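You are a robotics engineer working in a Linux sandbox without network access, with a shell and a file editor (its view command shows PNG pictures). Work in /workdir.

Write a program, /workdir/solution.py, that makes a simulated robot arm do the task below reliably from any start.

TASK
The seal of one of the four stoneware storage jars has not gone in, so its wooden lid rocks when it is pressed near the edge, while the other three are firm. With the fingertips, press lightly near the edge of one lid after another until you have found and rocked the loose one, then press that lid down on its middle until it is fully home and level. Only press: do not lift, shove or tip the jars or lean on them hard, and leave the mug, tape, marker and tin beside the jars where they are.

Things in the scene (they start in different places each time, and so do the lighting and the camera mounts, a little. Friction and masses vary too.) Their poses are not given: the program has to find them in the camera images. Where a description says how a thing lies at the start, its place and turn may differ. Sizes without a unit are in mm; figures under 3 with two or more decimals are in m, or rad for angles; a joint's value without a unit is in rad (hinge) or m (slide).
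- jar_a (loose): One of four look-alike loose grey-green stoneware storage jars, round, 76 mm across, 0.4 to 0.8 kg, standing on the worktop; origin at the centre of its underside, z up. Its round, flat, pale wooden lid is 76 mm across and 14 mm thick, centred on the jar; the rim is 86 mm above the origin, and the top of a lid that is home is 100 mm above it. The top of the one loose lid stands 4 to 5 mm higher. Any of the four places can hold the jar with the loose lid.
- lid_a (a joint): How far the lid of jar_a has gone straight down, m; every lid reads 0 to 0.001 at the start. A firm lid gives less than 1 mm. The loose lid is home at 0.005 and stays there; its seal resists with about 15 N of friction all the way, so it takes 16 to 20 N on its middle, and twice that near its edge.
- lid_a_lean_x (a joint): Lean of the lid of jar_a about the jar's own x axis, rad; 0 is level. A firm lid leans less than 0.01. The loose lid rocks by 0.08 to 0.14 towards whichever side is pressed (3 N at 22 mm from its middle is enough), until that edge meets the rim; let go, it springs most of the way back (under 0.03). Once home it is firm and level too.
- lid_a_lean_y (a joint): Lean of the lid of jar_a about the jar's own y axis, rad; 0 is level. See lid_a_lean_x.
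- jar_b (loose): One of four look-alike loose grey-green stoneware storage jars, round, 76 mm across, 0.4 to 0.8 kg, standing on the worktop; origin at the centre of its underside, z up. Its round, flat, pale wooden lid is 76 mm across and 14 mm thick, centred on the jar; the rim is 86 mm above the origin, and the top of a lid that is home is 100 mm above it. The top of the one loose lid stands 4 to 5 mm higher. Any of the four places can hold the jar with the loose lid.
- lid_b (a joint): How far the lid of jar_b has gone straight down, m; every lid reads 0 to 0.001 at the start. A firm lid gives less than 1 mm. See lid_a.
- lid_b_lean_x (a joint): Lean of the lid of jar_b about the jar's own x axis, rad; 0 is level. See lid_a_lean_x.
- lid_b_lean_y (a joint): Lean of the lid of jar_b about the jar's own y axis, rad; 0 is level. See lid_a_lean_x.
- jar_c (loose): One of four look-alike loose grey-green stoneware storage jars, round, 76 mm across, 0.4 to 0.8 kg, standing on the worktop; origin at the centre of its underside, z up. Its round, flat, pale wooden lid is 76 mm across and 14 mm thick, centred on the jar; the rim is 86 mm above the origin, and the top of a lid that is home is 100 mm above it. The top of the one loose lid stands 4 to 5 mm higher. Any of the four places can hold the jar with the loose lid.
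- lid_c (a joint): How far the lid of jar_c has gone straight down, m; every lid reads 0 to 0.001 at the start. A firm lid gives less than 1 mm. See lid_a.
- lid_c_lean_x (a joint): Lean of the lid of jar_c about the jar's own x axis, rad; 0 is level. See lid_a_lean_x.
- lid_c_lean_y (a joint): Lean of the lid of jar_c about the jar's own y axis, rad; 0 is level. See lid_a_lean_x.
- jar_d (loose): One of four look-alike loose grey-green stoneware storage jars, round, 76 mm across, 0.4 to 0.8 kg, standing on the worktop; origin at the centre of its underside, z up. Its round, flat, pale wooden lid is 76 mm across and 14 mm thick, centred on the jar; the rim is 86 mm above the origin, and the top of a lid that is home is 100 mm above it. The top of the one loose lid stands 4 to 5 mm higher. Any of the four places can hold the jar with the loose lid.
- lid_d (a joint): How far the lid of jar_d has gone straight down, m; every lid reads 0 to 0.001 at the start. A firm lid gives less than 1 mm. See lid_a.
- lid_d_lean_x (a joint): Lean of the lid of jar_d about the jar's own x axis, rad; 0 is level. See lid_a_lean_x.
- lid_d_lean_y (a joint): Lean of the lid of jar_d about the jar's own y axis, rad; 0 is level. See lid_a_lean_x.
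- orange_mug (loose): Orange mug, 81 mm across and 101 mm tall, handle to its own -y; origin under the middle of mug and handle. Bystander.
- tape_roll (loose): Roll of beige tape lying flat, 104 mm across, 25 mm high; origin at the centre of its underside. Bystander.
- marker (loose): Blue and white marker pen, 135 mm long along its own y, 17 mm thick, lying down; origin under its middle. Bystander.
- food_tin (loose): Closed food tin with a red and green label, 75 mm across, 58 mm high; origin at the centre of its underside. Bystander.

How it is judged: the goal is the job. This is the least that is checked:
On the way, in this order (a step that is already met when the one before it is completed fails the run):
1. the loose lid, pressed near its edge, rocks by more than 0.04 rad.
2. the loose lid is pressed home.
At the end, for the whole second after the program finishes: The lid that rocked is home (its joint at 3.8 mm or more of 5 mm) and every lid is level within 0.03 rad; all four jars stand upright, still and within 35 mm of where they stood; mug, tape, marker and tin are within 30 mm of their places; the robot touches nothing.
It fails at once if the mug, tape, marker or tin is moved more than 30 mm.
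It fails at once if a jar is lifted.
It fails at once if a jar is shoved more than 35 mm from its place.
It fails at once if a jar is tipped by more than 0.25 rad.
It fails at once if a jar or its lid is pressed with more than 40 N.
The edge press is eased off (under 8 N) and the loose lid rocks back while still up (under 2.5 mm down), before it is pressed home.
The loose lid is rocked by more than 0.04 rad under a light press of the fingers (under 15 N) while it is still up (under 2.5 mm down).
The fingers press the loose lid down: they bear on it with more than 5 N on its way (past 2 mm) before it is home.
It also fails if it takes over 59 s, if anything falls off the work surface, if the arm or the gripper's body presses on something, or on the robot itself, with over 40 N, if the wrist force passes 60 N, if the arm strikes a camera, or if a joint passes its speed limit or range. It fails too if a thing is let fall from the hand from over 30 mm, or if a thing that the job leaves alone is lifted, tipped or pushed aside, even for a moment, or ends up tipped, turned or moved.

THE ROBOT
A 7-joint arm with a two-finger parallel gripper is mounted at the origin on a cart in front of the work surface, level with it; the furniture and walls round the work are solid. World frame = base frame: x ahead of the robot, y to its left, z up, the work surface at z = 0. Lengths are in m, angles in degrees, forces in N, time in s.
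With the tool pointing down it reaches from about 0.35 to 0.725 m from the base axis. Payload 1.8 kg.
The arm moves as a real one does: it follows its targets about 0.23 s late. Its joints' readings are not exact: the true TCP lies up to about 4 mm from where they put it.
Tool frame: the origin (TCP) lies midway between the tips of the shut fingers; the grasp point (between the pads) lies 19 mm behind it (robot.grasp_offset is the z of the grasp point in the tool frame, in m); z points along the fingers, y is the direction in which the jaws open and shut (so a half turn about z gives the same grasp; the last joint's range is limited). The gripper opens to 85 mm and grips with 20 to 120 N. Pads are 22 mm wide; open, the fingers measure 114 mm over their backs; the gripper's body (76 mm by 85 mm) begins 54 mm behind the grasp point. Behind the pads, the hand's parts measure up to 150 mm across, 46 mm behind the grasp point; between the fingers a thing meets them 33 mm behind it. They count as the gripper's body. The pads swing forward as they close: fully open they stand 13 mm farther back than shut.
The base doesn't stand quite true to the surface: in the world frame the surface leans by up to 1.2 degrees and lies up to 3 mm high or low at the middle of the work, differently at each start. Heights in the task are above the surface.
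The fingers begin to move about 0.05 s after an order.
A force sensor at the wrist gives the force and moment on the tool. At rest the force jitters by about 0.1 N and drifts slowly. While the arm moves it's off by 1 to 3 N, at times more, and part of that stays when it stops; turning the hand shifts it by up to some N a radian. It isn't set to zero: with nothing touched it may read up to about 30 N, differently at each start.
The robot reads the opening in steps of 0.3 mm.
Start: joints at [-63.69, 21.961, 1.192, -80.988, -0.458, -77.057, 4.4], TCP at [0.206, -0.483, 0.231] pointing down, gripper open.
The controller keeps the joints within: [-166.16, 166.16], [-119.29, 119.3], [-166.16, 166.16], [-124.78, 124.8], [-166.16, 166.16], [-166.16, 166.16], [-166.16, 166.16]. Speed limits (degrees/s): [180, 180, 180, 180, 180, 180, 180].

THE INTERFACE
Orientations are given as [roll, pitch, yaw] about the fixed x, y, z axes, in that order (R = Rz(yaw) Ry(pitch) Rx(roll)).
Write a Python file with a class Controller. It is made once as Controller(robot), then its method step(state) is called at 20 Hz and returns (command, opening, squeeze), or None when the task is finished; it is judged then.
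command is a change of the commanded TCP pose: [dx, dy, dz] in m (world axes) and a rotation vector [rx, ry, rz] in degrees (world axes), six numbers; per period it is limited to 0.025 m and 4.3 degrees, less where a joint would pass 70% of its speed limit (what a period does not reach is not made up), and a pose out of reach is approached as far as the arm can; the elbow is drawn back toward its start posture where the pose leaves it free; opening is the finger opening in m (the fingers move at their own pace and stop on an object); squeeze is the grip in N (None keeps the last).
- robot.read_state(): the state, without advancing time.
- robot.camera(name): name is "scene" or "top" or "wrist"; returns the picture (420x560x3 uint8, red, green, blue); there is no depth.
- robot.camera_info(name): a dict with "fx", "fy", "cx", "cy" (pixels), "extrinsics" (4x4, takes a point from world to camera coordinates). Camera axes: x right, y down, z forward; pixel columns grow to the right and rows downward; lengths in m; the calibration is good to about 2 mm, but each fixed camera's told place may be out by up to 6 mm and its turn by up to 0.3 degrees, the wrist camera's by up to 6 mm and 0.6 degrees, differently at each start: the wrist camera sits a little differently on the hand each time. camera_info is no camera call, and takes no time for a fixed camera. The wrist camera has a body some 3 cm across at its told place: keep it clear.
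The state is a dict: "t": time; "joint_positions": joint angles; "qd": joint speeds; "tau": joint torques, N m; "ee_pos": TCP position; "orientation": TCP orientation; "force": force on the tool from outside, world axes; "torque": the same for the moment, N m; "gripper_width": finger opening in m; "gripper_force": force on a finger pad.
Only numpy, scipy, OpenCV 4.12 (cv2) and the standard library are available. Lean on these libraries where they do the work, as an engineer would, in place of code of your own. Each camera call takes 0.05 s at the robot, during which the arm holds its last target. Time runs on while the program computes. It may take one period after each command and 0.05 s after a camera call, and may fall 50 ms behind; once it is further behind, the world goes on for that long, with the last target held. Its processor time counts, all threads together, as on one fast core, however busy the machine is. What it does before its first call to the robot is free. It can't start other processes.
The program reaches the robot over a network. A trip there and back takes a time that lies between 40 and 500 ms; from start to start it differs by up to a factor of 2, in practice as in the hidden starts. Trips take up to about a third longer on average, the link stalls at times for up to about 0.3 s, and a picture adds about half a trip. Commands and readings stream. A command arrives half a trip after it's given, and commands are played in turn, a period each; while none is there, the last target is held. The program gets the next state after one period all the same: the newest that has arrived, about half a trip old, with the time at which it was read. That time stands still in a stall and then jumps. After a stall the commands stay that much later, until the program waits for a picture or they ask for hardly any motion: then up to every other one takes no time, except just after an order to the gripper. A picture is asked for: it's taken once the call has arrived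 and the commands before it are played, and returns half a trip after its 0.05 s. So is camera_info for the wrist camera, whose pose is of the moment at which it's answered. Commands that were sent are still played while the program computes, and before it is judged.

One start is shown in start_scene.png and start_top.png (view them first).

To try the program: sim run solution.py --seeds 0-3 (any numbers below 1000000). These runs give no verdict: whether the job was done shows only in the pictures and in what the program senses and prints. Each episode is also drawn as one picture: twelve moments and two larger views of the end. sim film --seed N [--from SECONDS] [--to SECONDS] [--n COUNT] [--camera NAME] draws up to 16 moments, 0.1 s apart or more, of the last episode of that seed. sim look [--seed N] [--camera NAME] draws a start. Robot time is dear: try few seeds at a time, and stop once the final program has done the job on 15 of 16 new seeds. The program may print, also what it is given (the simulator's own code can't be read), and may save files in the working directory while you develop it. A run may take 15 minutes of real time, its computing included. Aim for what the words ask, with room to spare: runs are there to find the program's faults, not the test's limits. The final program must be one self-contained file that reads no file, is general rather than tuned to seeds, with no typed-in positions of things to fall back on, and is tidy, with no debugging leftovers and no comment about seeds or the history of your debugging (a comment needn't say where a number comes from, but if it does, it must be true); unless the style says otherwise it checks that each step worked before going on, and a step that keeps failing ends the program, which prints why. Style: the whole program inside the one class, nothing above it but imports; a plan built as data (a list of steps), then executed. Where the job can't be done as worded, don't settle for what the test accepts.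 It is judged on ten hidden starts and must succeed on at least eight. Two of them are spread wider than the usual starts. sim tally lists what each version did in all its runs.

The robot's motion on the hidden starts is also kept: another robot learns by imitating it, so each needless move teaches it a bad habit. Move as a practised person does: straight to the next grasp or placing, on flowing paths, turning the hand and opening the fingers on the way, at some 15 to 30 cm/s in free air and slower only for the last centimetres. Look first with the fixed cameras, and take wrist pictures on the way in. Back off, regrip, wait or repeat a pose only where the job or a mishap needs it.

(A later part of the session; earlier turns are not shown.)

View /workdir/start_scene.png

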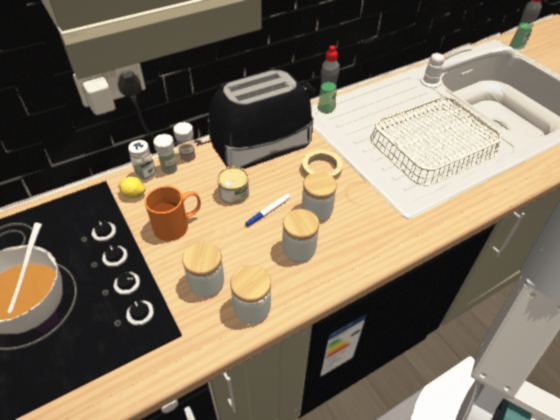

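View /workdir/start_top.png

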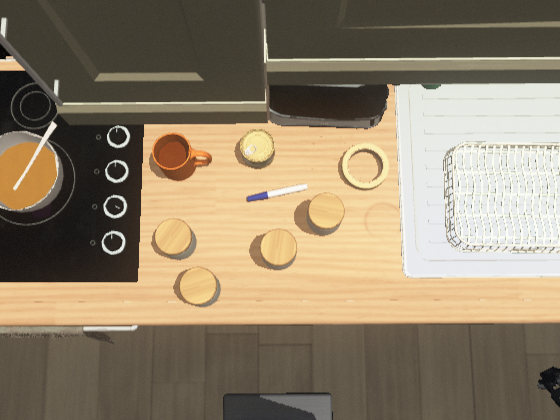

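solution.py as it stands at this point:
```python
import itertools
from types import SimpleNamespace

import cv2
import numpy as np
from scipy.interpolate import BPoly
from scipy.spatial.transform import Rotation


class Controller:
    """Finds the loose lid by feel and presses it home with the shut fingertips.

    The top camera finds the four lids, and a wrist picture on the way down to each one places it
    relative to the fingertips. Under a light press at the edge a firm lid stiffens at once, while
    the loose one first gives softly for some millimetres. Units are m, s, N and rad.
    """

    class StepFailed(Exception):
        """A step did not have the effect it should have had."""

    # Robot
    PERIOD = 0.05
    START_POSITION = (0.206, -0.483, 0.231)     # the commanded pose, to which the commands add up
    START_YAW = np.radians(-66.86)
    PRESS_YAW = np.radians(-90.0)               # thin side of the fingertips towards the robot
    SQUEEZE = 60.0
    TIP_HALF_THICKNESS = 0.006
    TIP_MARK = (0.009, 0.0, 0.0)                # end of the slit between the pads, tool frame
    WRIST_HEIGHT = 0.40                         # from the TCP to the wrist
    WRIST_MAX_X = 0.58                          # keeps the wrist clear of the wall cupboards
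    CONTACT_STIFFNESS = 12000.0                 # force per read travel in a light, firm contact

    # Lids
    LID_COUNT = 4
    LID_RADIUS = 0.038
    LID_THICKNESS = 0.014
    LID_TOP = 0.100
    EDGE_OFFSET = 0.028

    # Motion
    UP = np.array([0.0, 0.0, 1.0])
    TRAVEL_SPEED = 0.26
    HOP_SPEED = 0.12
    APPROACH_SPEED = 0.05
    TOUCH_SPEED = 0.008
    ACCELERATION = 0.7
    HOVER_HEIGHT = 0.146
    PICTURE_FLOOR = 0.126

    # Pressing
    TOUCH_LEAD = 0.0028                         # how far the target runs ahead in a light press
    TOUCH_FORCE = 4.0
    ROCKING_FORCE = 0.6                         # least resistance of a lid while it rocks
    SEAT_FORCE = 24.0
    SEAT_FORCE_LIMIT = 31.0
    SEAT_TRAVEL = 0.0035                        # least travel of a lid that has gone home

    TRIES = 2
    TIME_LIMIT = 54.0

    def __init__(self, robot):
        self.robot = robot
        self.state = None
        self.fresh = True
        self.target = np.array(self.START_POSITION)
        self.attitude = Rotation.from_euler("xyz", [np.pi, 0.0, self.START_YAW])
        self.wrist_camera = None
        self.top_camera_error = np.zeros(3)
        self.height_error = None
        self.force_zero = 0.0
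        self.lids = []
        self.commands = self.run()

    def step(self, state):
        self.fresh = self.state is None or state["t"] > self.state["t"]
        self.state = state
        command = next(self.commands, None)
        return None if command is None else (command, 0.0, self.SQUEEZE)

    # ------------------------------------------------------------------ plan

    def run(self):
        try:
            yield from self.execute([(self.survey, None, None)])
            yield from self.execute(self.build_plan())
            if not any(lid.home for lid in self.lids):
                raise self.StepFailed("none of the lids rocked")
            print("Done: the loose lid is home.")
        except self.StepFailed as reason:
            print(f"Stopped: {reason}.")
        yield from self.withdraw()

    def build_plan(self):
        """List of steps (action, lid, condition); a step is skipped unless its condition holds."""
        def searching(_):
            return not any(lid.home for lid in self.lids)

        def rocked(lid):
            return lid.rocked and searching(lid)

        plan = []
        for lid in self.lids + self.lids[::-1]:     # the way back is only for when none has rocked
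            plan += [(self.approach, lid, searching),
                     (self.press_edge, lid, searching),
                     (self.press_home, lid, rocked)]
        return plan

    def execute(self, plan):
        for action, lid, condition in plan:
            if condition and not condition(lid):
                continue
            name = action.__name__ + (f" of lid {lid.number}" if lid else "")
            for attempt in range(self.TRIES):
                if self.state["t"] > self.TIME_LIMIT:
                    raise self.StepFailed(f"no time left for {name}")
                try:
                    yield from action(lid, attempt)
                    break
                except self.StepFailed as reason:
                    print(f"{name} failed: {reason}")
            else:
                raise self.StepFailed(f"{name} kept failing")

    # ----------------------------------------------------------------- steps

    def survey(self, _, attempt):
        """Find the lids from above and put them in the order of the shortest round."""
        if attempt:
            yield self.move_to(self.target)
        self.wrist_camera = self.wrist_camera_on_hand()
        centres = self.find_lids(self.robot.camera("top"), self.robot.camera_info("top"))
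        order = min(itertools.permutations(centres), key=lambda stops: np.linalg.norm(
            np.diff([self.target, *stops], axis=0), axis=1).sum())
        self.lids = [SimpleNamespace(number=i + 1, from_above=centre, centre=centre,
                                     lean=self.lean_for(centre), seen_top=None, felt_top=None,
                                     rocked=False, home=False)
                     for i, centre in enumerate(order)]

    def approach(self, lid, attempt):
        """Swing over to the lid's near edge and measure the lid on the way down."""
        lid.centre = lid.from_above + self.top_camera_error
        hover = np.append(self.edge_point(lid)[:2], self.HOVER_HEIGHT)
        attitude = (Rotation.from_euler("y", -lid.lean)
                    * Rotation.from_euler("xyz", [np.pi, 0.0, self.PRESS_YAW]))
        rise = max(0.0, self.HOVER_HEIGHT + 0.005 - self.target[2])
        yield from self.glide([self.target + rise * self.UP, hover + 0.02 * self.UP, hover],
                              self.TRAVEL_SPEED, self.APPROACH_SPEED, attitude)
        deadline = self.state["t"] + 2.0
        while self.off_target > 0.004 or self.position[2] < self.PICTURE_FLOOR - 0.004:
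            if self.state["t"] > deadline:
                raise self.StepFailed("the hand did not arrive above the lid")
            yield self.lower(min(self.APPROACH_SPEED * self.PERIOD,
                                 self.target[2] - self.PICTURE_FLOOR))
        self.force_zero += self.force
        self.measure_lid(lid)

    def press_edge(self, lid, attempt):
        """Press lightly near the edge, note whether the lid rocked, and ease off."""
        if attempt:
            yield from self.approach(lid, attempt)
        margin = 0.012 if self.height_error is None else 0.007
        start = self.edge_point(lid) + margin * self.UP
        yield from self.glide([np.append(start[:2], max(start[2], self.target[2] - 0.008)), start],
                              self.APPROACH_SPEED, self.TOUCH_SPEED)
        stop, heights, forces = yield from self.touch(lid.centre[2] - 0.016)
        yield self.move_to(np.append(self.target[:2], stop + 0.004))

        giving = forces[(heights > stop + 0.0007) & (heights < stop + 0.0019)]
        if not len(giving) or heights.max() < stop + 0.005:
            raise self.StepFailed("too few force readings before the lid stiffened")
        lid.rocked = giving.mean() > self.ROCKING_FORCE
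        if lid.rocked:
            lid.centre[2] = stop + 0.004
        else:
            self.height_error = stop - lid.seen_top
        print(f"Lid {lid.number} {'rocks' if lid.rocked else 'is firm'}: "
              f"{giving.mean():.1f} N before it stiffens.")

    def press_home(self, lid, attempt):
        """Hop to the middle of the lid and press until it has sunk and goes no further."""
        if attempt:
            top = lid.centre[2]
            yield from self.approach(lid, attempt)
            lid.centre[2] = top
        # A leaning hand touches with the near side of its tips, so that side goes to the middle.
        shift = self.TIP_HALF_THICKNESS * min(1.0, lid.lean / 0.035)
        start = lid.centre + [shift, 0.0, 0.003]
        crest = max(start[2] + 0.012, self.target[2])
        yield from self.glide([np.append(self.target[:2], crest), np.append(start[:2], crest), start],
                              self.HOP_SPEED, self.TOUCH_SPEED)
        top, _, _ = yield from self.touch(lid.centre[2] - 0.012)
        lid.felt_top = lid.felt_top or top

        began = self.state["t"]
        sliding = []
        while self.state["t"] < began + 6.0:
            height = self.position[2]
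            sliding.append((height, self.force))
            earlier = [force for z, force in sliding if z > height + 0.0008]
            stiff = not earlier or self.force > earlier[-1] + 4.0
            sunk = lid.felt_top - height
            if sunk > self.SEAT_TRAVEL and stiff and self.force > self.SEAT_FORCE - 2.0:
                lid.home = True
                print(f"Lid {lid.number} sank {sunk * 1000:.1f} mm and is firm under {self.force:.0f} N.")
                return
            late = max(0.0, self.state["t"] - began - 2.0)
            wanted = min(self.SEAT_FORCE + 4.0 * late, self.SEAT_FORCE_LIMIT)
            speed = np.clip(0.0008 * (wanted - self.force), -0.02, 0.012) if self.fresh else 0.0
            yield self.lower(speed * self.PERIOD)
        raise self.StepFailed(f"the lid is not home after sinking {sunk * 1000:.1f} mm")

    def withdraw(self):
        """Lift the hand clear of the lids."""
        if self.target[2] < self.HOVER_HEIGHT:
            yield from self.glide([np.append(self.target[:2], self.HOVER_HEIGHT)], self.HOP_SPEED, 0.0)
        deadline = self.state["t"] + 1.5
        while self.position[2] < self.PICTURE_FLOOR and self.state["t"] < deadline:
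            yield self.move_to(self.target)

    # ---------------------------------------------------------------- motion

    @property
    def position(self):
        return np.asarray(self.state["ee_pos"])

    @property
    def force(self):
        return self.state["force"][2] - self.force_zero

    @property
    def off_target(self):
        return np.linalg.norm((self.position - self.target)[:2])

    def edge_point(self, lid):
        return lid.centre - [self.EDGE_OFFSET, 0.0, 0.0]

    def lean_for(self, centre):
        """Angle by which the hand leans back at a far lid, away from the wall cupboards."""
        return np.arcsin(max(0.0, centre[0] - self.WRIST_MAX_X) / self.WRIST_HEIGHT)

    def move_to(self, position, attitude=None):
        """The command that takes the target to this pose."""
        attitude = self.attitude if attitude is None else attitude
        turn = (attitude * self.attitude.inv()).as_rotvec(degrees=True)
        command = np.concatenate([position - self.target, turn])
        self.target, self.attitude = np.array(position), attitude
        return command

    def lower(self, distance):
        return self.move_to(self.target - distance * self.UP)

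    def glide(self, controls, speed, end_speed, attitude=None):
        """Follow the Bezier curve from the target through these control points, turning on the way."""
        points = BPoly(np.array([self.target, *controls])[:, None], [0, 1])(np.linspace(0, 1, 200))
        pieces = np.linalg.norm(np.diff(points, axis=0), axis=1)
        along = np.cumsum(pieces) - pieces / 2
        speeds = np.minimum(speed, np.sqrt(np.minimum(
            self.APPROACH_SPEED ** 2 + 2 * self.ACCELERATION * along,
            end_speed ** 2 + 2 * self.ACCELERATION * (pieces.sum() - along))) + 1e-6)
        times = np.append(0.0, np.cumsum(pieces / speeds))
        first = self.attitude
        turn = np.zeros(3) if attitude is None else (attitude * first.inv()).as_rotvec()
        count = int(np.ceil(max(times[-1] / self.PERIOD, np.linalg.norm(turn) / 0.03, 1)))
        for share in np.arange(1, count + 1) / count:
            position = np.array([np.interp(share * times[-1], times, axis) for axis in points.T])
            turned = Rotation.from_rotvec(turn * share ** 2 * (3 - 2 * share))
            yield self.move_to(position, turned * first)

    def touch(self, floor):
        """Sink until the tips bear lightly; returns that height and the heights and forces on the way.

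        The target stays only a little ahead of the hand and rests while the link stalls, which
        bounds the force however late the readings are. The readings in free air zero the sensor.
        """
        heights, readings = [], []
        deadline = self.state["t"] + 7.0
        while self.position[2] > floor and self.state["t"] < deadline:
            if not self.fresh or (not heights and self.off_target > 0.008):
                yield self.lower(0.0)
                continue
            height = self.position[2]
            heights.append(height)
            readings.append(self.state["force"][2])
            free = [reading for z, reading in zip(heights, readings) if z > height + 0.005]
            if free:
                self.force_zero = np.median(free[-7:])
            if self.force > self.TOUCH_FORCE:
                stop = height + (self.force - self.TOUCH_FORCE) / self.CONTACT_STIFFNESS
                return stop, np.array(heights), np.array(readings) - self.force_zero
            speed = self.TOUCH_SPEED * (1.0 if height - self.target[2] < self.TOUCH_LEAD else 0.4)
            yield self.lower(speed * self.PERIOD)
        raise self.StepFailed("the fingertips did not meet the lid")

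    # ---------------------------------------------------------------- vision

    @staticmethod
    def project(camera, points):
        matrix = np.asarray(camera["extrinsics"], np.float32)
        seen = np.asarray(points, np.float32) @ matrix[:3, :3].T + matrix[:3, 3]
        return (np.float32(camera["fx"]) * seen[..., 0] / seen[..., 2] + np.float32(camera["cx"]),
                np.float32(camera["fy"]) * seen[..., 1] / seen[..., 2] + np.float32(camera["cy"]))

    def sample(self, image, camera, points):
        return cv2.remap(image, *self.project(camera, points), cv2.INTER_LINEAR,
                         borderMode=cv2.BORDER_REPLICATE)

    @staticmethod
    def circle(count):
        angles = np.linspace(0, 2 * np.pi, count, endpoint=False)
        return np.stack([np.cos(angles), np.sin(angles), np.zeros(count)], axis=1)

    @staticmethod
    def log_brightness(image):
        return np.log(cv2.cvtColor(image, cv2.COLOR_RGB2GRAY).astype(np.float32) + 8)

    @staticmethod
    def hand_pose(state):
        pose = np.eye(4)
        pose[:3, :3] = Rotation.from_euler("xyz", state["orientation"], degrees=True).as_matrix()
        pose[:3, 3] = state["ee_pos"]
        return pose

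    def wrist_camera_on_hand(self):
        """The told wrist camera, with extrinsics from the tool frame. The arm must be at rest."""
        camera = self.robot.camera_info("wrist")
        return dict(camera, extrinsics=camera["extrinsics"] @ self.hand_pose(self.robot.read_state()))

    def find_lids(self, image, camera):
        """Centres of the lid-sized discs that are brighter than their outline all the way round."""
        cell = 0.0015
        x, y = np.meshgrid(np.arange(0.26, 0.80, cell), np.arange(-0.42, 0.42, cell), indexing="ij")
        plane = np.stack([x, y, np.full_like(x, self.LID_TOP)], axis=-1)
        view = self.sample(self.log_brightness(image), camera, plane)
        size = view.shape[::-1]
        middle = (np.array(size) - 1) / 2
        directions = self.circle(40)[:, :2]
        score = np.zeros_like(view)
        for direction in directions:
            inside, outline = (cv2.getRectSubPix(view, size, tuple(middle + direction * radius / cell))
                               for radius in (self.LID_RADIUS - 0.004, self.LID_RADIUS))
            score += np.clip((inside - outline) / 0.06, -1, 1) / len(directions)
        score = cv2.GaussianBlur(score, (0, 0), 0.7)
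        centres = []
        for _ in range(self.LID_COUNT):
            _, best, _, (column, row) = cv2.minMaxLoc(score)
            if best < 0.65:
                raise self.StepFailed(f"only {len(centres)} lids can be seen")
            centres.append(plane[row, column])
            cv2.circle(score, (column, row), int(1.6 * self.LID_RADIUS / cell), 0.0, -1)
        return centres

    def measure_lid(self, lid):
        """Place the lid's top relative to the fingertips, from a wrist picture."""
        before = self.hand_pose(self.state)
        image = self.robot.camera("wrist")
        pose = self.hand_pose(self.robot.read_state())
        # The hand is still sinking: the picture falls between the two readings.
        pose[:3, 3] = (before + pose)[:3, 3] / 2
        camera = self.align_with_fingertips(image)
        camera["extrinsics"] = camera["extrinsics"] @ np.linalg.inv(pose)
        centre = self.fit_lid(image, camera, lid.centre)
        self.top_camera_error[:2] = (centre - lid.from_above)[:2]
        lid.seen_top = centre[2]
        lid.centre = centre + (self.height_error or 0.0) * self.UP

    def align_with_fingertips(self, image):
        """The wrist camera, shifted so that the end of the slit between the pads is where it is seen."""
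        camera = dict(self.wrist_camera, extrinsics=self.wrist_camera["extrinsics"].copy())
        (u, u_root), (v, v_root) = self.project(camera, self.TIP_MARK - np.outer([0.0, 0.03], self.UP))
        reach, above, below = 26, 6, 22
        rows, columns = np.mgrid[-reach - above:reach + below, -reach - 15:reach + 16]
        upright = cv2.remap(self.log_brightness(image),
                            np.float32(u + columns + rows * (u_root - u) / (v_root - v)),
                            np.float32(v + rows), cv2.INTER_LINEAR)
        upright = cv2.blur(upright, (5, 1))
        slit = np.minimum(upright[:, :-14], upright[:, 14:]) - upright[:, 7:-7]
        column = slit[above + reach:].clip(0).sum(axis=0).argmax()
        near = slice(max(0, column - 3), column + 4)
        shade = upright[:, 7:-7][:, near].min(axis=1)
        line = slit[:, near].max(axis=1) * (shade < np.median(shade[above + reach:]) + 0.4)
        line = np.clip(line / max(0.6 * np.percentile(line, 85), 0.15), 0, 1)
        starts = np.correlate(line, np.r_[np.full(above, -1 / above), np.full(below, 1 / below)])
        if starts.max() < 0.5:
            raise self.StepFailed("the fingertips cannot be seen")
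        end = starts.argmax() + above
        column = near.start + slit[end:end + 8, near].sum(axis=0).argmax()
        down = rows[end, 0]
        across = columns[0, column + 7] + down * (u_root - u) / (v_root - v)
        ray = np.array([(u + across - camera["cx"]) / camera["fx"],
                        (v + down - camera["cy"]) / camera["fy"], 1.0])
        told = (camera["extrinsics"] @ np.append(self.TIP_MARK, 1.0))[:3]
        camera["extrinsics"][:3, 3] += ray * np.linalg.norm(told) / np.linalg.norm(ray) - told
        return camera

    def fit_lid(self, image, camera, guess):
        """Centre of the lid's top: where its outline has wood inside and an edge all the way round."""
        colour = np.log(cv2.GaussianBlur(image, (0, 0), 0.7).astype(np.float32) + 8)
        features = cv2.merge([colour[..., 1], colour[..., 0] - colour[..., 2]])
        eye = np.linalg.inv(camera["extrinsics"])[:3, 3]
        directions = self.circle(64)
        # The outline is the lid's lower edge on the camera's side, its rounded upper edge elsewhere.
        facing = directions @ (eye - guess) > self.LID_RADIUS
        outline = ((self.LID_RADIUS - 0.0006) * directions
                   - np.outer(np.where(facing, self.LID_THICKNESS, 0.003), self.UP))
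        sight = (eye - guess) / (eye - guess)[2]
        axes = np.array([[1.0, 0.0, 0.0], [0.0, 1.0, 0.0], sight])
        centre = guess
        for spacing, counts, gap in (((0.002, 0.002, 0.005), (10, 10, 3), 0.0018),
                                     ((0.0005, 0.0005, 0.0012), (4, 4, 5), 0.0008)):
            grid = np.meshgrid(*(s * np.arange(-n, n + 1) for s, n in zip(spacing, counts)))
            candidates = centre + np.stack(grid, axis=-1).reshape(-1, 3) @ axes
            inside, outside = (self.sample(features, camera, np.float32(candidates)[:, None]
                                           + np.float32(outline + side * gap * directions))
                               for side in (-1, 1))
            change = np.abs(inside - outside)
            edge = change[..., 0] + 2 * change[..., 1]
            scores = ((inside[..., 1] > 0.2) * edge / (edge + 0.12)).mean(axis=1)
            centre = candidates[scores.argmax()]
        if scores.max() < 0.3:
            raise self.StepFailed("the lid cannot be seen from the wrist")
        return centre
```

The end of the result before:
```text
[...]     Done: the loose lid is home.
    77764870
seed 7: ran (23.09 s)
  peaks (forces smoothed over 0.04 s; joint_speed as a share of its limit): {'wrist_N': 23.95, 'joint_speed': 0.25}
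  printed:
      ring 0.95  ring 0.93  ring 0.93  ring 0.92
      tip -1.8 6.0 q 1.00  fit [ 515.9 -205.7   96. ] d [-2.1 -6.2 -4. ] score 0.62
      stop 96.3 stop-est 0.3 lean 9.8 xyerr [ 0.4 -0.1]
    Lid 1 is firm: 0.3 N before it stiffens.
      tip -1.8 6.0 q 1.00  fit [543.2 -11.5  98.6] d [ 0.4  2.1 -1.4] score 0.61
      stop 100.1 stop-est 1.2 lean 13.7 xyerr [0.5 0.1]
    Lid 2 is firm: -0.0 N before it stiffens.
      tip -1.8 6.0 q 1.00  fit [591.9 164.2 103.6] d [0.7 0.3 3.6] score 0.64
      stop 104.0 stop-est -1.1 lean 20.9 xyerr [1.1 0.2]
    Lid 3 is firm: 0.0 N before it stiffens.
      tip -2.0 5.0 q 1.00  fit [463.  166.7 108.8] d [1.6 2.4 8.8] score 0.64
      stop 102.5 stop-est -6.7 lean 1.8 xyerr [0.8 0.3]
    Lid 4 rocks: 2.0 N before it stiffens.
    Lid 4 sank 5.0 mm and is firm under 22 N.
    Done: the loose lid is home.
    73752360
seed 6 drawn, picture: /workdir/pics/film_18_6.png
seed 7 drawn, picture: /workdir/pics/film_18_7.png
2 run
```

```bash
cd /workdir; python3 dev/plot.py 89406960 84285061 77764870 73752360 >/dev/null; sim film --seed 1 --from 7.5 --to 14.5 --n 12 --camera wrist
```

View /workdir/pics/plot.png

View /workdir/pics/film_16_0.png

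```text
picture: /workdir/pics/part_0_1.png
```

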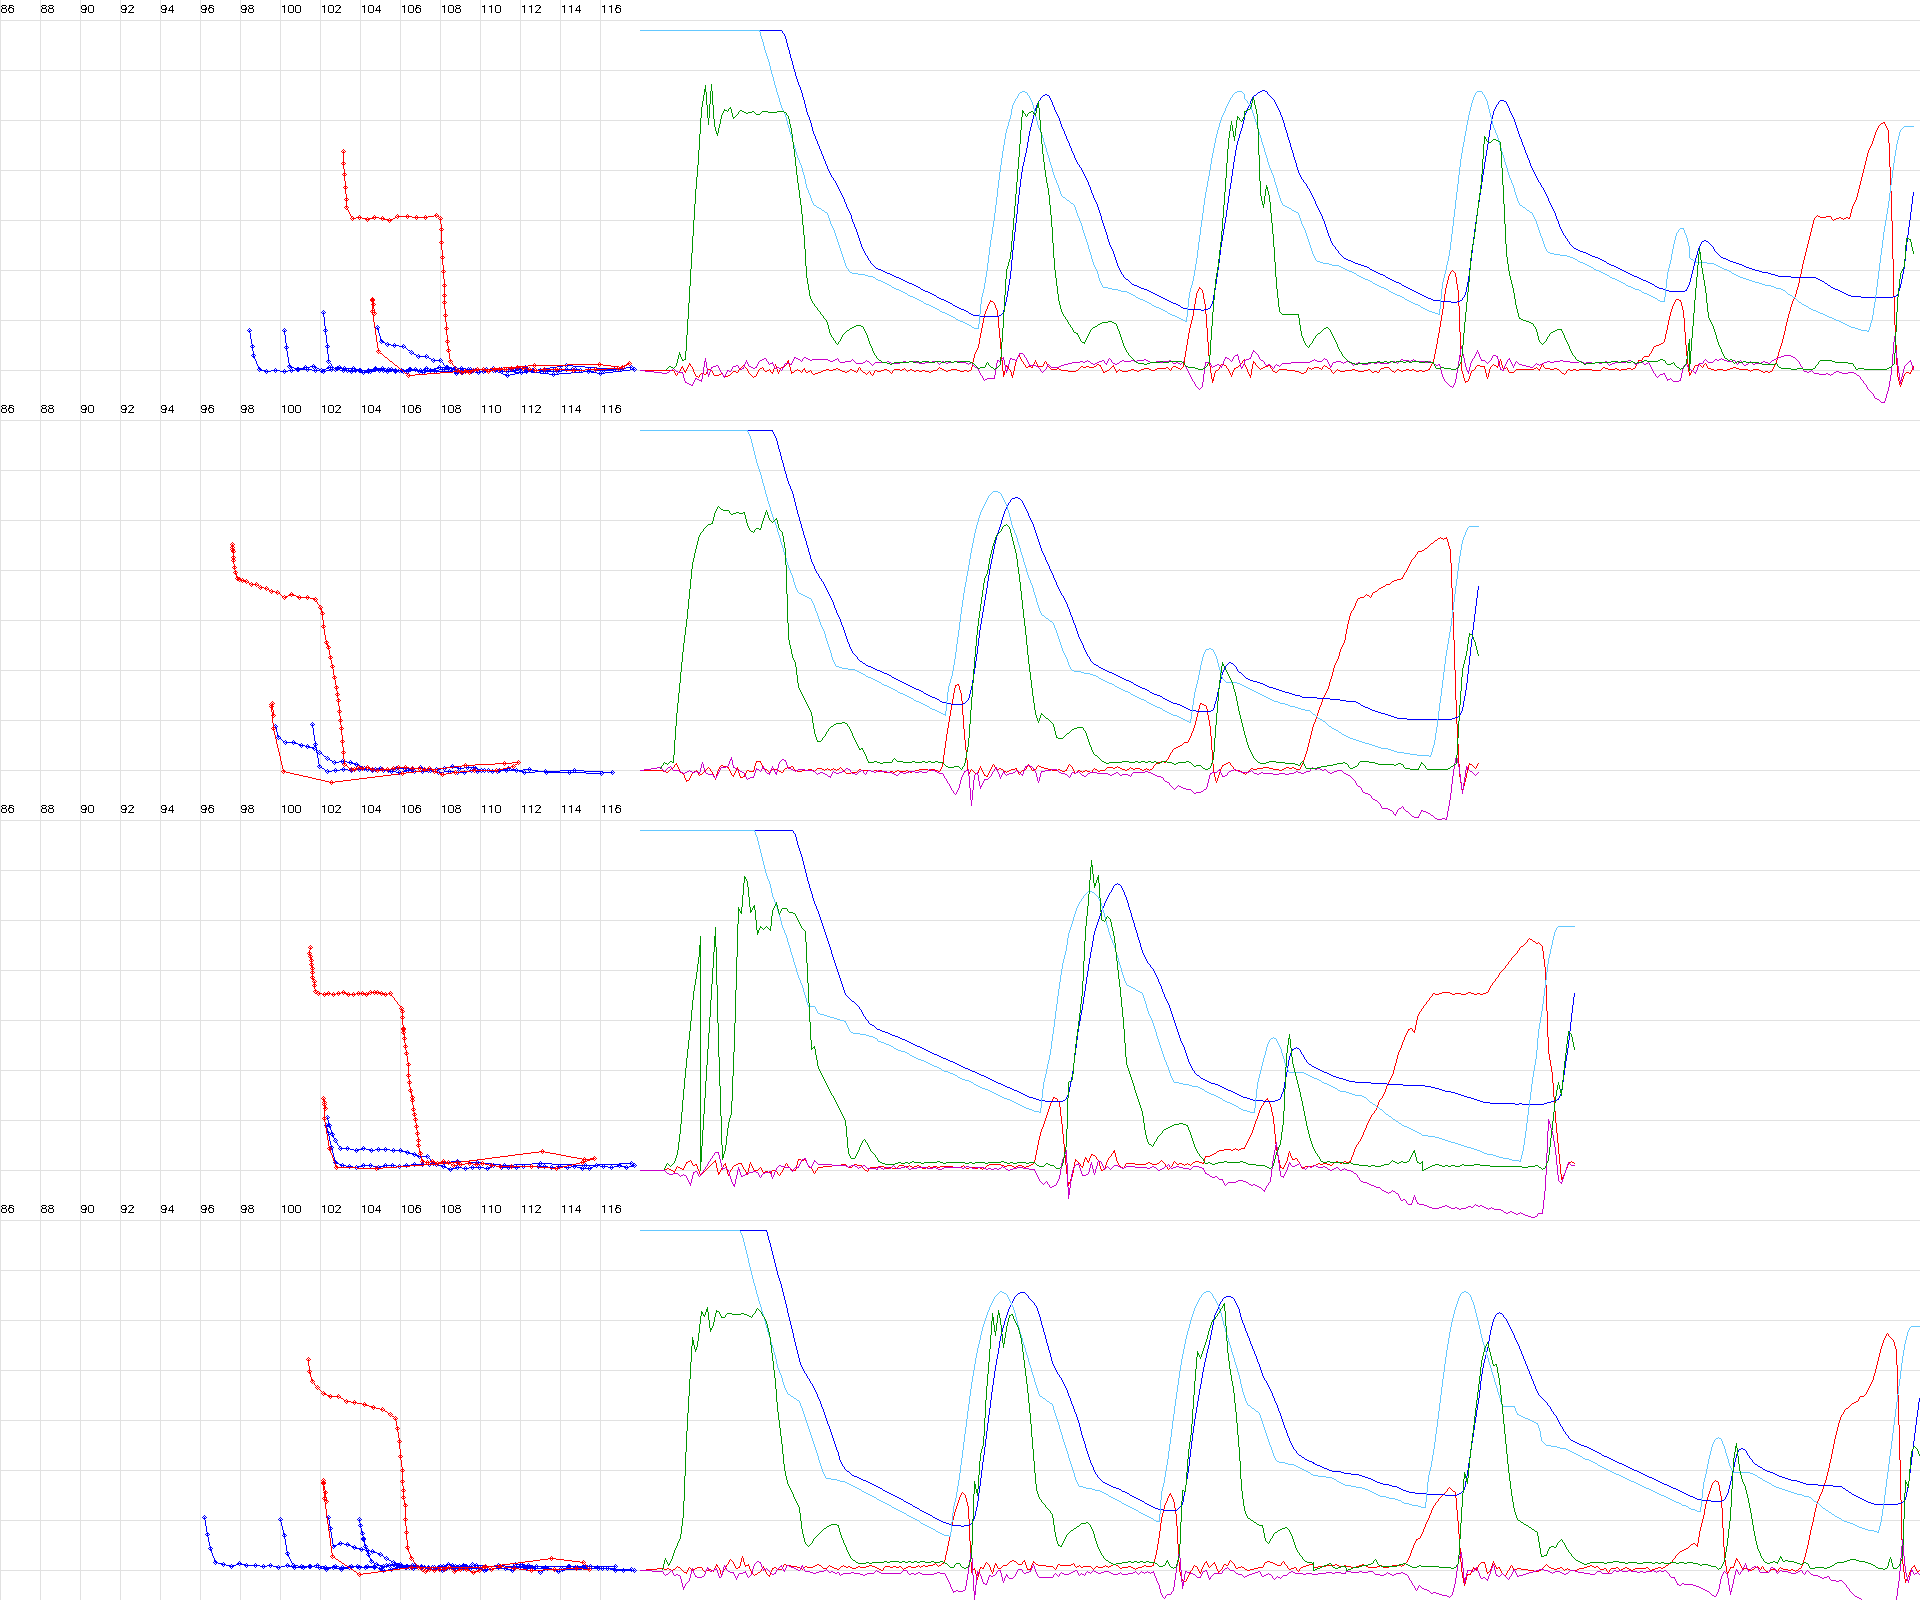

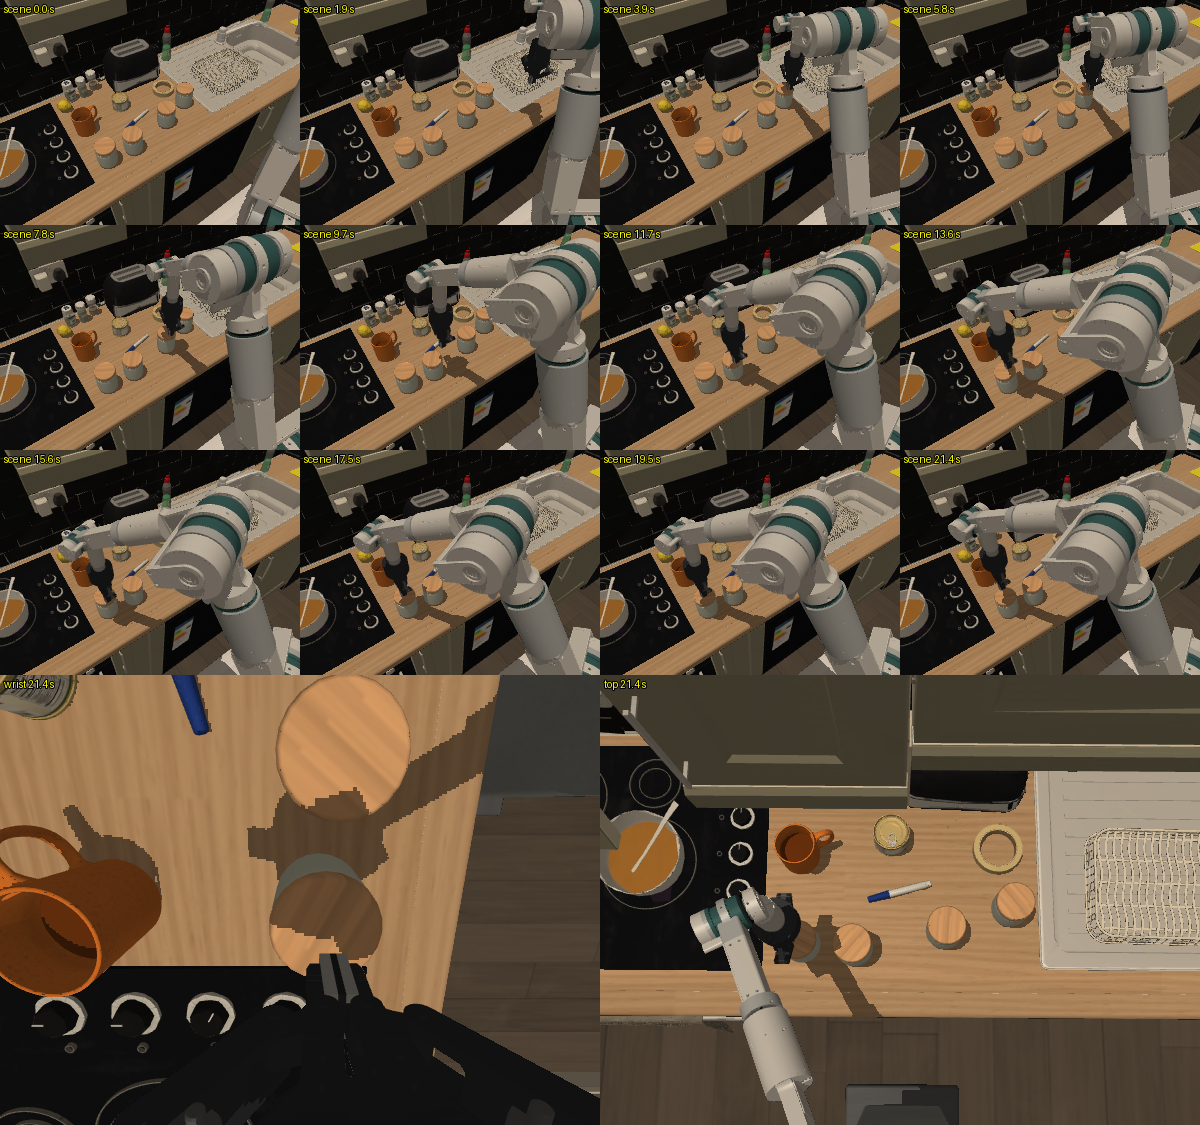

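View /workdir/pics/part_0_1.png

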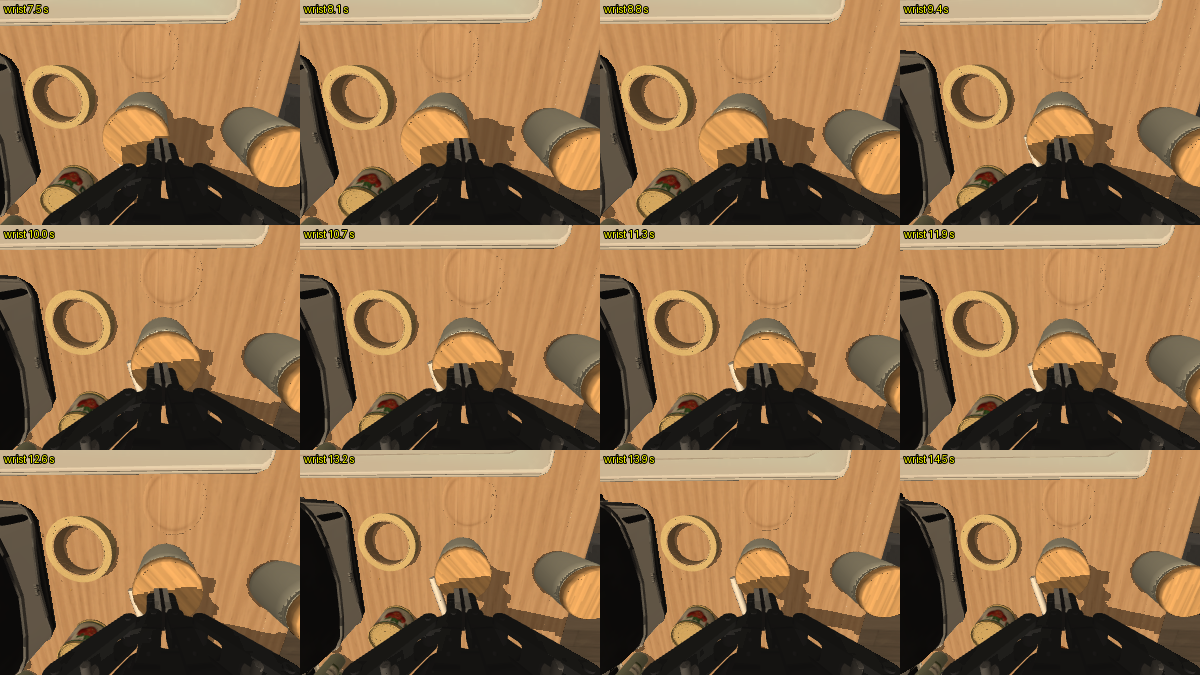

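```bash
cd /workdir; python3 - <<'E'
s=open('solution.py').read()
def rep(a,b):
    global s
    assert a in s,a
    s=s.replace(a,b)
rep("    TIP_HALF_THICKNESS = 0.006\n","")
rep("""so that side goes to the middle.
        shift = self.TIP_HALF_THICKNESS * min(1.0, lid.lean / 0.035)""","""so it aims a little further out.
        shift = 0.004 * min(1.0, lid.lean / 0.1)""")
rep("self.force_zero += self.force\n",'self.force_zero = self.state["force"][2]\n')
rep("""        self.top_camera_error = np.zeros(3)
        self.height_error = None
""","""        self.top_camera_error = np.zeros(3)     # wrist view minus top view, at the last lid
        self.height_error = None                # felt minus seen height, at the last firm lid
""")
rep("sliding = []","history = []");rep("sliding.append","history.append");rep("in sliding if","in history if")
rep("""            late = max(""","""            # A seal that holds out longer than usual gets gradually more force.
            late = max(""")
rep("""        giving = forces[""","""        # Just above the height where it stiffens, only a rocking lid is already pushing back.
        giving = forces[""")
open('solution.py','w').write(s)
E
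python3 dev/mk.py; cp dev/logged.py dev/fault.py; cat >> dev/fault.py <<'E'
Logged=Controller
class Controller(Logged):
    def press_edge(s,l,a):
        if a==0 and l.number==1: l.centre=l.centre-[0.026,0,0]
        return super().press_edge(l,a)
    def press_home(s,l,a):
        if a==0: l.centre=l.centre-[0.028,0,0]
        return super().press_home(l,a)
E
sim run dev/fault.py --seeds 3; cat solution.py | sed -n 1,215p
```

```text
seed 3: ran (34.58 s)
  peaks (forces smoothed over 0.04 s; joint_speed as a share of its limit): {'wrist_N': 33.27, 'joint_speed': 0.28}
  printed:
      ring 0.97  ring 0.95  ring 0.94  ring 0.87
      tip 2.2 6.0 q 1.00  fit [ 480.  -153.1   92.6] d [-0.5 -0.1 -7.4] score 0.67
    press_edge of lid 1 failed: the fingertips did not meet the lid
      tip 2.0 5.0 q 1.00  fit [ 481.4 -152.9   95. ] d [ 1.4  0.3 -5. ] score 0.68
      stop 92.7 stop-est -2.3 lean 0.0 xyerr [0.2 0.2]
    Lid 1 is firm: -0.1 N before it stiffens.
      tip 2.2 6.0 q 1.00  fit [446.4  -7.9 100. ] d [1. 1. 0.] score 0.64
      stop 94.4 stop-est -3.2 lean 0.0 xyerr [ 0.  -0.2]
    Lid 2 rocks: 2.0 N before it stiffens.
    press_home of lid 2 failed: the lid is not home after sinking 1.2 mm
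      tip 2.2 6.0 q 1.00  fit [450.2  -7.   96.2] d [ 3.8  0.8 -3.8] score 0.65
    press_home of lid 2 failed: the lid is not home after sinking 1.3 mm
    Stopped: press_home of lid 2 kept failing.
    86332431
seed 3 drawn, picture: /workdir/pics/film_19_3.png
1 run
import itertools
from types import SimpleNamespace

import cv2
import numpy as np
from scipy.interpolate import BPoly
from scipy.spatial.transform import Rotation


class Controller:
    """Finds the loose lid by feel and presses it home with the shut fingertips.

    The top camera finds the four lids, and a wrist picture on the way down to each one places it
    relative to the fingertips. Under a light press at the edge a firm lid stiffens at once, while
    the loose one first gives softly for some millimetres. Units are m, s, N and rad.
    """

    class StepFailed(Exception):
        """A step did not have the effect it should have had."""

    # Robot
    PERIOD = 0.05
    START_POSITION = (0.206, -0.483, 0.231)     # the commanded pose, to which the commands add up
    START_YAW = np.radians(-66.86)
    PRESS_YAW = np.radians(-90.0)               # thin side of the fingertips towards the robot
    SQUEEZE = 60.0
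    TIP_MARK = (0.009, 0.0, 0.0)                # end of the slit between the pads, tool frame
    WRIST_HEIGHT = 0.40                         # from the TCP to the wrist
    WRIST_MAX_X = 0.58                          # keeps the wrist clear of the wall cupboards
    CONTACT_STIFFNESS = 12000.0                 # force per read travel in a light, firm contact

    # Lids
    LID_COUNT = 4
    LID_RADIUS = 0.038
    LID_THICKNESS = 0.014
    LID_TOP = 0.100
    EDGE_OFFSET = 0.028

    # Motion
    UP = np.array([0.0, 0.0, 1.0])
    TRAVEL_SPEED = 0.26
    HOP_SPEED = 0.12
    APPROACH_SPEED = 0.05
    TOUCH_SPEED = 0.008
    ACCELERATION = 0.7
    HOVER_HEIGHT = 0.146
    PICTURE_FLOOR = 0.126

    # Pressing
    TOUCH_LEAD = 0.0028                         # how far the target runs ahead in a light press
    TOUCH_FORCE = 4.0
    ROCKING_FORCE = 0.6                         # least resistance of a lid while it rocks
    SEAT_FORCE = 24.0
    SEAT_FORCE_LIMIT = 31.0
    SEAT_TRAVEL = 0.0035                        # least travel of a lid that has gone home

    TRIES = 2
    TIME_LIMIT = 54.0

    def __init__(self, robot):
        self.robot = robot
        self.state = None
        self.fresh = True
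        self.target = np.array(self.START_POSITION)
        self.attitude = Rotation.from_euler("xyz", [np.pi, 0.0, self.START_YAW])
        self.wrist_camera = None
        self.top_camera_error = np.zeros(3)     # wrist view minus top view, at the last lid
        self.height_error = None                # felt minus seen height, at the last firm lid
        self.force_zero = 0.0
        self.lids = []
        self.commands = self.run()

    def step(self, state):
        self.fresh = self.state is None or state["t"] > self.state["t"]
        self.state = state
        command = next(self.commands, None)
        return None if command is None else (command, 0.0, self.SQUEEZE)

    # ------------------------------------------------------------------ plan

    def run(self):
        try:
            yield from self.execute([(self.survey, None, None)])
            yield from self.execute(self.build_plan())
            if not any(lid.home for lid in self.lids):
                raise self.StepFailed("none of the lids rocked")
            print("Done: the loose lid is home.")
        except self.StepFailed as reason:
            print(f"Stopped: {reason}.")
        yield from self.withdraw()

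    def build_plan(self):
        """List of steps (action, lid, condition); a step is skipped unless its condition holds."""
        def searching(_):
            return not any(lid.home for lid in self.lids)

        def rocked(lid):
            return lid.rocked and searching(lid)

        plan = []
        for lid in self.lids + self.lids[::-1]:     # the way back is only for when none has rocked
            plan += [(self.approach, lid, searching),
                     (self.press_edge, lid, searching),
                     (self.press_home, lid, rocked)]
        return plan

    def execute(self, plan):
        for action, lid, condition in plan:
            if condition and not condition(lid):
                continue
            name = action.__name__ + (f" of lid {lid.number}" if lid else "")
            for attempt in range(self.TRIES):
                if self.state["t"] > self.TIME_LIMIT:
                    raise self.StepFailed(f"no time left for {name}")
                try:
                    yield from action(lid, attempt)
                    break
                except self.StepFailed as reason:
                    print(f"{name} failed: {reason}")
            else:
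                raise self.StepFailed(f"{name} kept failing")

    # ----------------------------------------------------------------- steps

    def survey(self, _, attempt):
        """Find the lids from above and put them in the order of the shortest round."""
        if attempt:
            yield self.move_to(self.target)
        self.wrist_camera = self.wrist_camera_on_hand()
        centres = self.find_lids(self.robot.camera("top"), self.robot.camera_info("top"))
        order = min(itertools.permutations(centres), key=lambda stops: np.linalg.norm(
            np.diff([self.target, *stops], axis=0), axis=1).sum())
        self.lids = [SimpleNamespace(number=i + 1, from_above=centre, centre=centre,
                                     lean=self.lean_for(centre), seen_top=None, felt_top=None,
                                     rocked=False, home=False)
                     for i, centre in enumerate(order)]

    def approach(self, lid, attempt):
        """Swing over to the lid's near edge and measure the lid on the way down."""
        lid.centre = lid.from_above + self.top_camera_error
        hover = np.append(self.edge_point(lid)[:2], self.HOVER_HEIGHT)
        attitude = (Rotation.from_euler("y", -lid.lean)
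                    * Rotation.from_euler("xyz", [np.pi, 0.0, self.PRESS_YAW]))
        rise = max(0.0, self.HOVER_HEIGHT + 0.005 - self.target[2])
        yield from self.glide([self.target + rise * self.UP, hover + 0.02 * self.UP, hover],
                              self.TRAVEL_SPEED, self.APPROACH_SPEED, attitude)
        deadline = self.state["t"] + 2.0
        while self.off_target > 0.004 or self.position[2] < self.PICTURE_FLOOR - 0.004:
            if self.state["t"] > deadline:
                raise self.StepFailed("the hand did not arrive above the lid")
            yield self.lower(min(self.APPROACH_SPEED * self.PERIOD,
                                 self.target[2] - self.PICTURE_FLOOR))
        self.force_zero = self.state["force"][2]
        self.measure_lid(lid)

    def press_edge(self, lid, attempt):
        """Press lightly near the edge, note whether the lid rocked, and ease off."""
        if attempt:
            yield from self.approach(lid, attempt)
        margin = 0.012 if self.height_error is None else 0.007
        start = self.edge_point(lid) + margin * self.UP
        yield from self.glide([np.append(start[:2], max(start[2], self.target[2] - 0.008)), start],
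                              self.APPROACH_SPEED, self.TOUCH_SPEED)
        stop, heights, forces = yield from self.touch(lid.centre[2] - 0.016)
        yield self.move_to(np.append(self.target[:2], stop + 0.004))

        # Just above the height where it stiffens, only a rocking lid is already pushing back.
        giving = forces[(heights > stop + 0.0007) & (heights < stop + 0.0019)]
        if not len(giving) or heights.max() < stop + 0.005:
            raise self.StepFailed("too few force readings before the lid stiffened")
        lid.rocked = giving.mean() > self.ROCKING_FORCE
        if lid.rocked:
            lid.centre[2] = stop + 0.004
        else:
            self.height_error = stop - lid.seen_top
        print(f"Lid {lid.number} {'rocks' if lid.rocked else 'is firm'}: "
              f"{giving.mean():.1f} N before it stiffens.")

    def press_home(self, lid, attempt):
        """Hop to the middle of the lid and press until it has sunk and goes no further."""
        if attempt:
            top = lid.centre[2]
            yield from self.approach(lid, attempt)
            lid.centre[2] = top
        # A leaning hand touches with the near side of its tips, so it aims a little further out.
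        shift = 0.004 * min(1.0, lid.lean / 0.1)
        start = lid.centre + [shift, 0.0, 0.003]
        crest = max(start[2] + 0.012, self.target[2])
        yield from self.glide([np.append(self.target[:2], crest), np.append(start[:2], crest), start],
                              self.HOP_SPEED, self.TOUCH_SPEED)
        top, _, _ = yield from self.touch(lid.centre[2] - 0.012)
        lid.felt_top = lid.felt_top or top

        began = self.state["t"]
        history = []
        while self.state["t"] < began + 6.0:
            height = self.position[2]
            history.append((height, self.force))
            earlier = [force for z, force in history if z > height + 0.0008]
            stiff = not earlier or self.force > earlier[-1] + 4.0
            sunk = lid.felt_top - height
            if sunk > self.SEAT_TRAVEL and stiff and self.force > self.SEAT_FORCE - 2.0:
                lid.home = True
                print(f"Lid {lid.number} sank {sunk * 1000:.1f} mm and is firm under {self.force:.0f} N.")
                return
            # A seal that holds out longer than usual gets gradually more force.
            late = max(0.0, self.state["t"] - began - 2.0)
            wanted = min(self.SEAT_FORCE + 4.0 * late, self.SEAT_FORCE_LIMIT)
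            speed = np.clip(0.0008 * (wanted - self.force), -0.02, 0.012) if self.fresh else 0.0
            yield self.lower(speed * self.PERIOD)
        raise self.StepFailed(f"the lid is not home after sinking {sunk * 1000:.1f} mm")

    def withdraw(self):
        """Lift the hand clear of the lids."""
        if self.target[2] < self.HOVER_HEIGHT:
```

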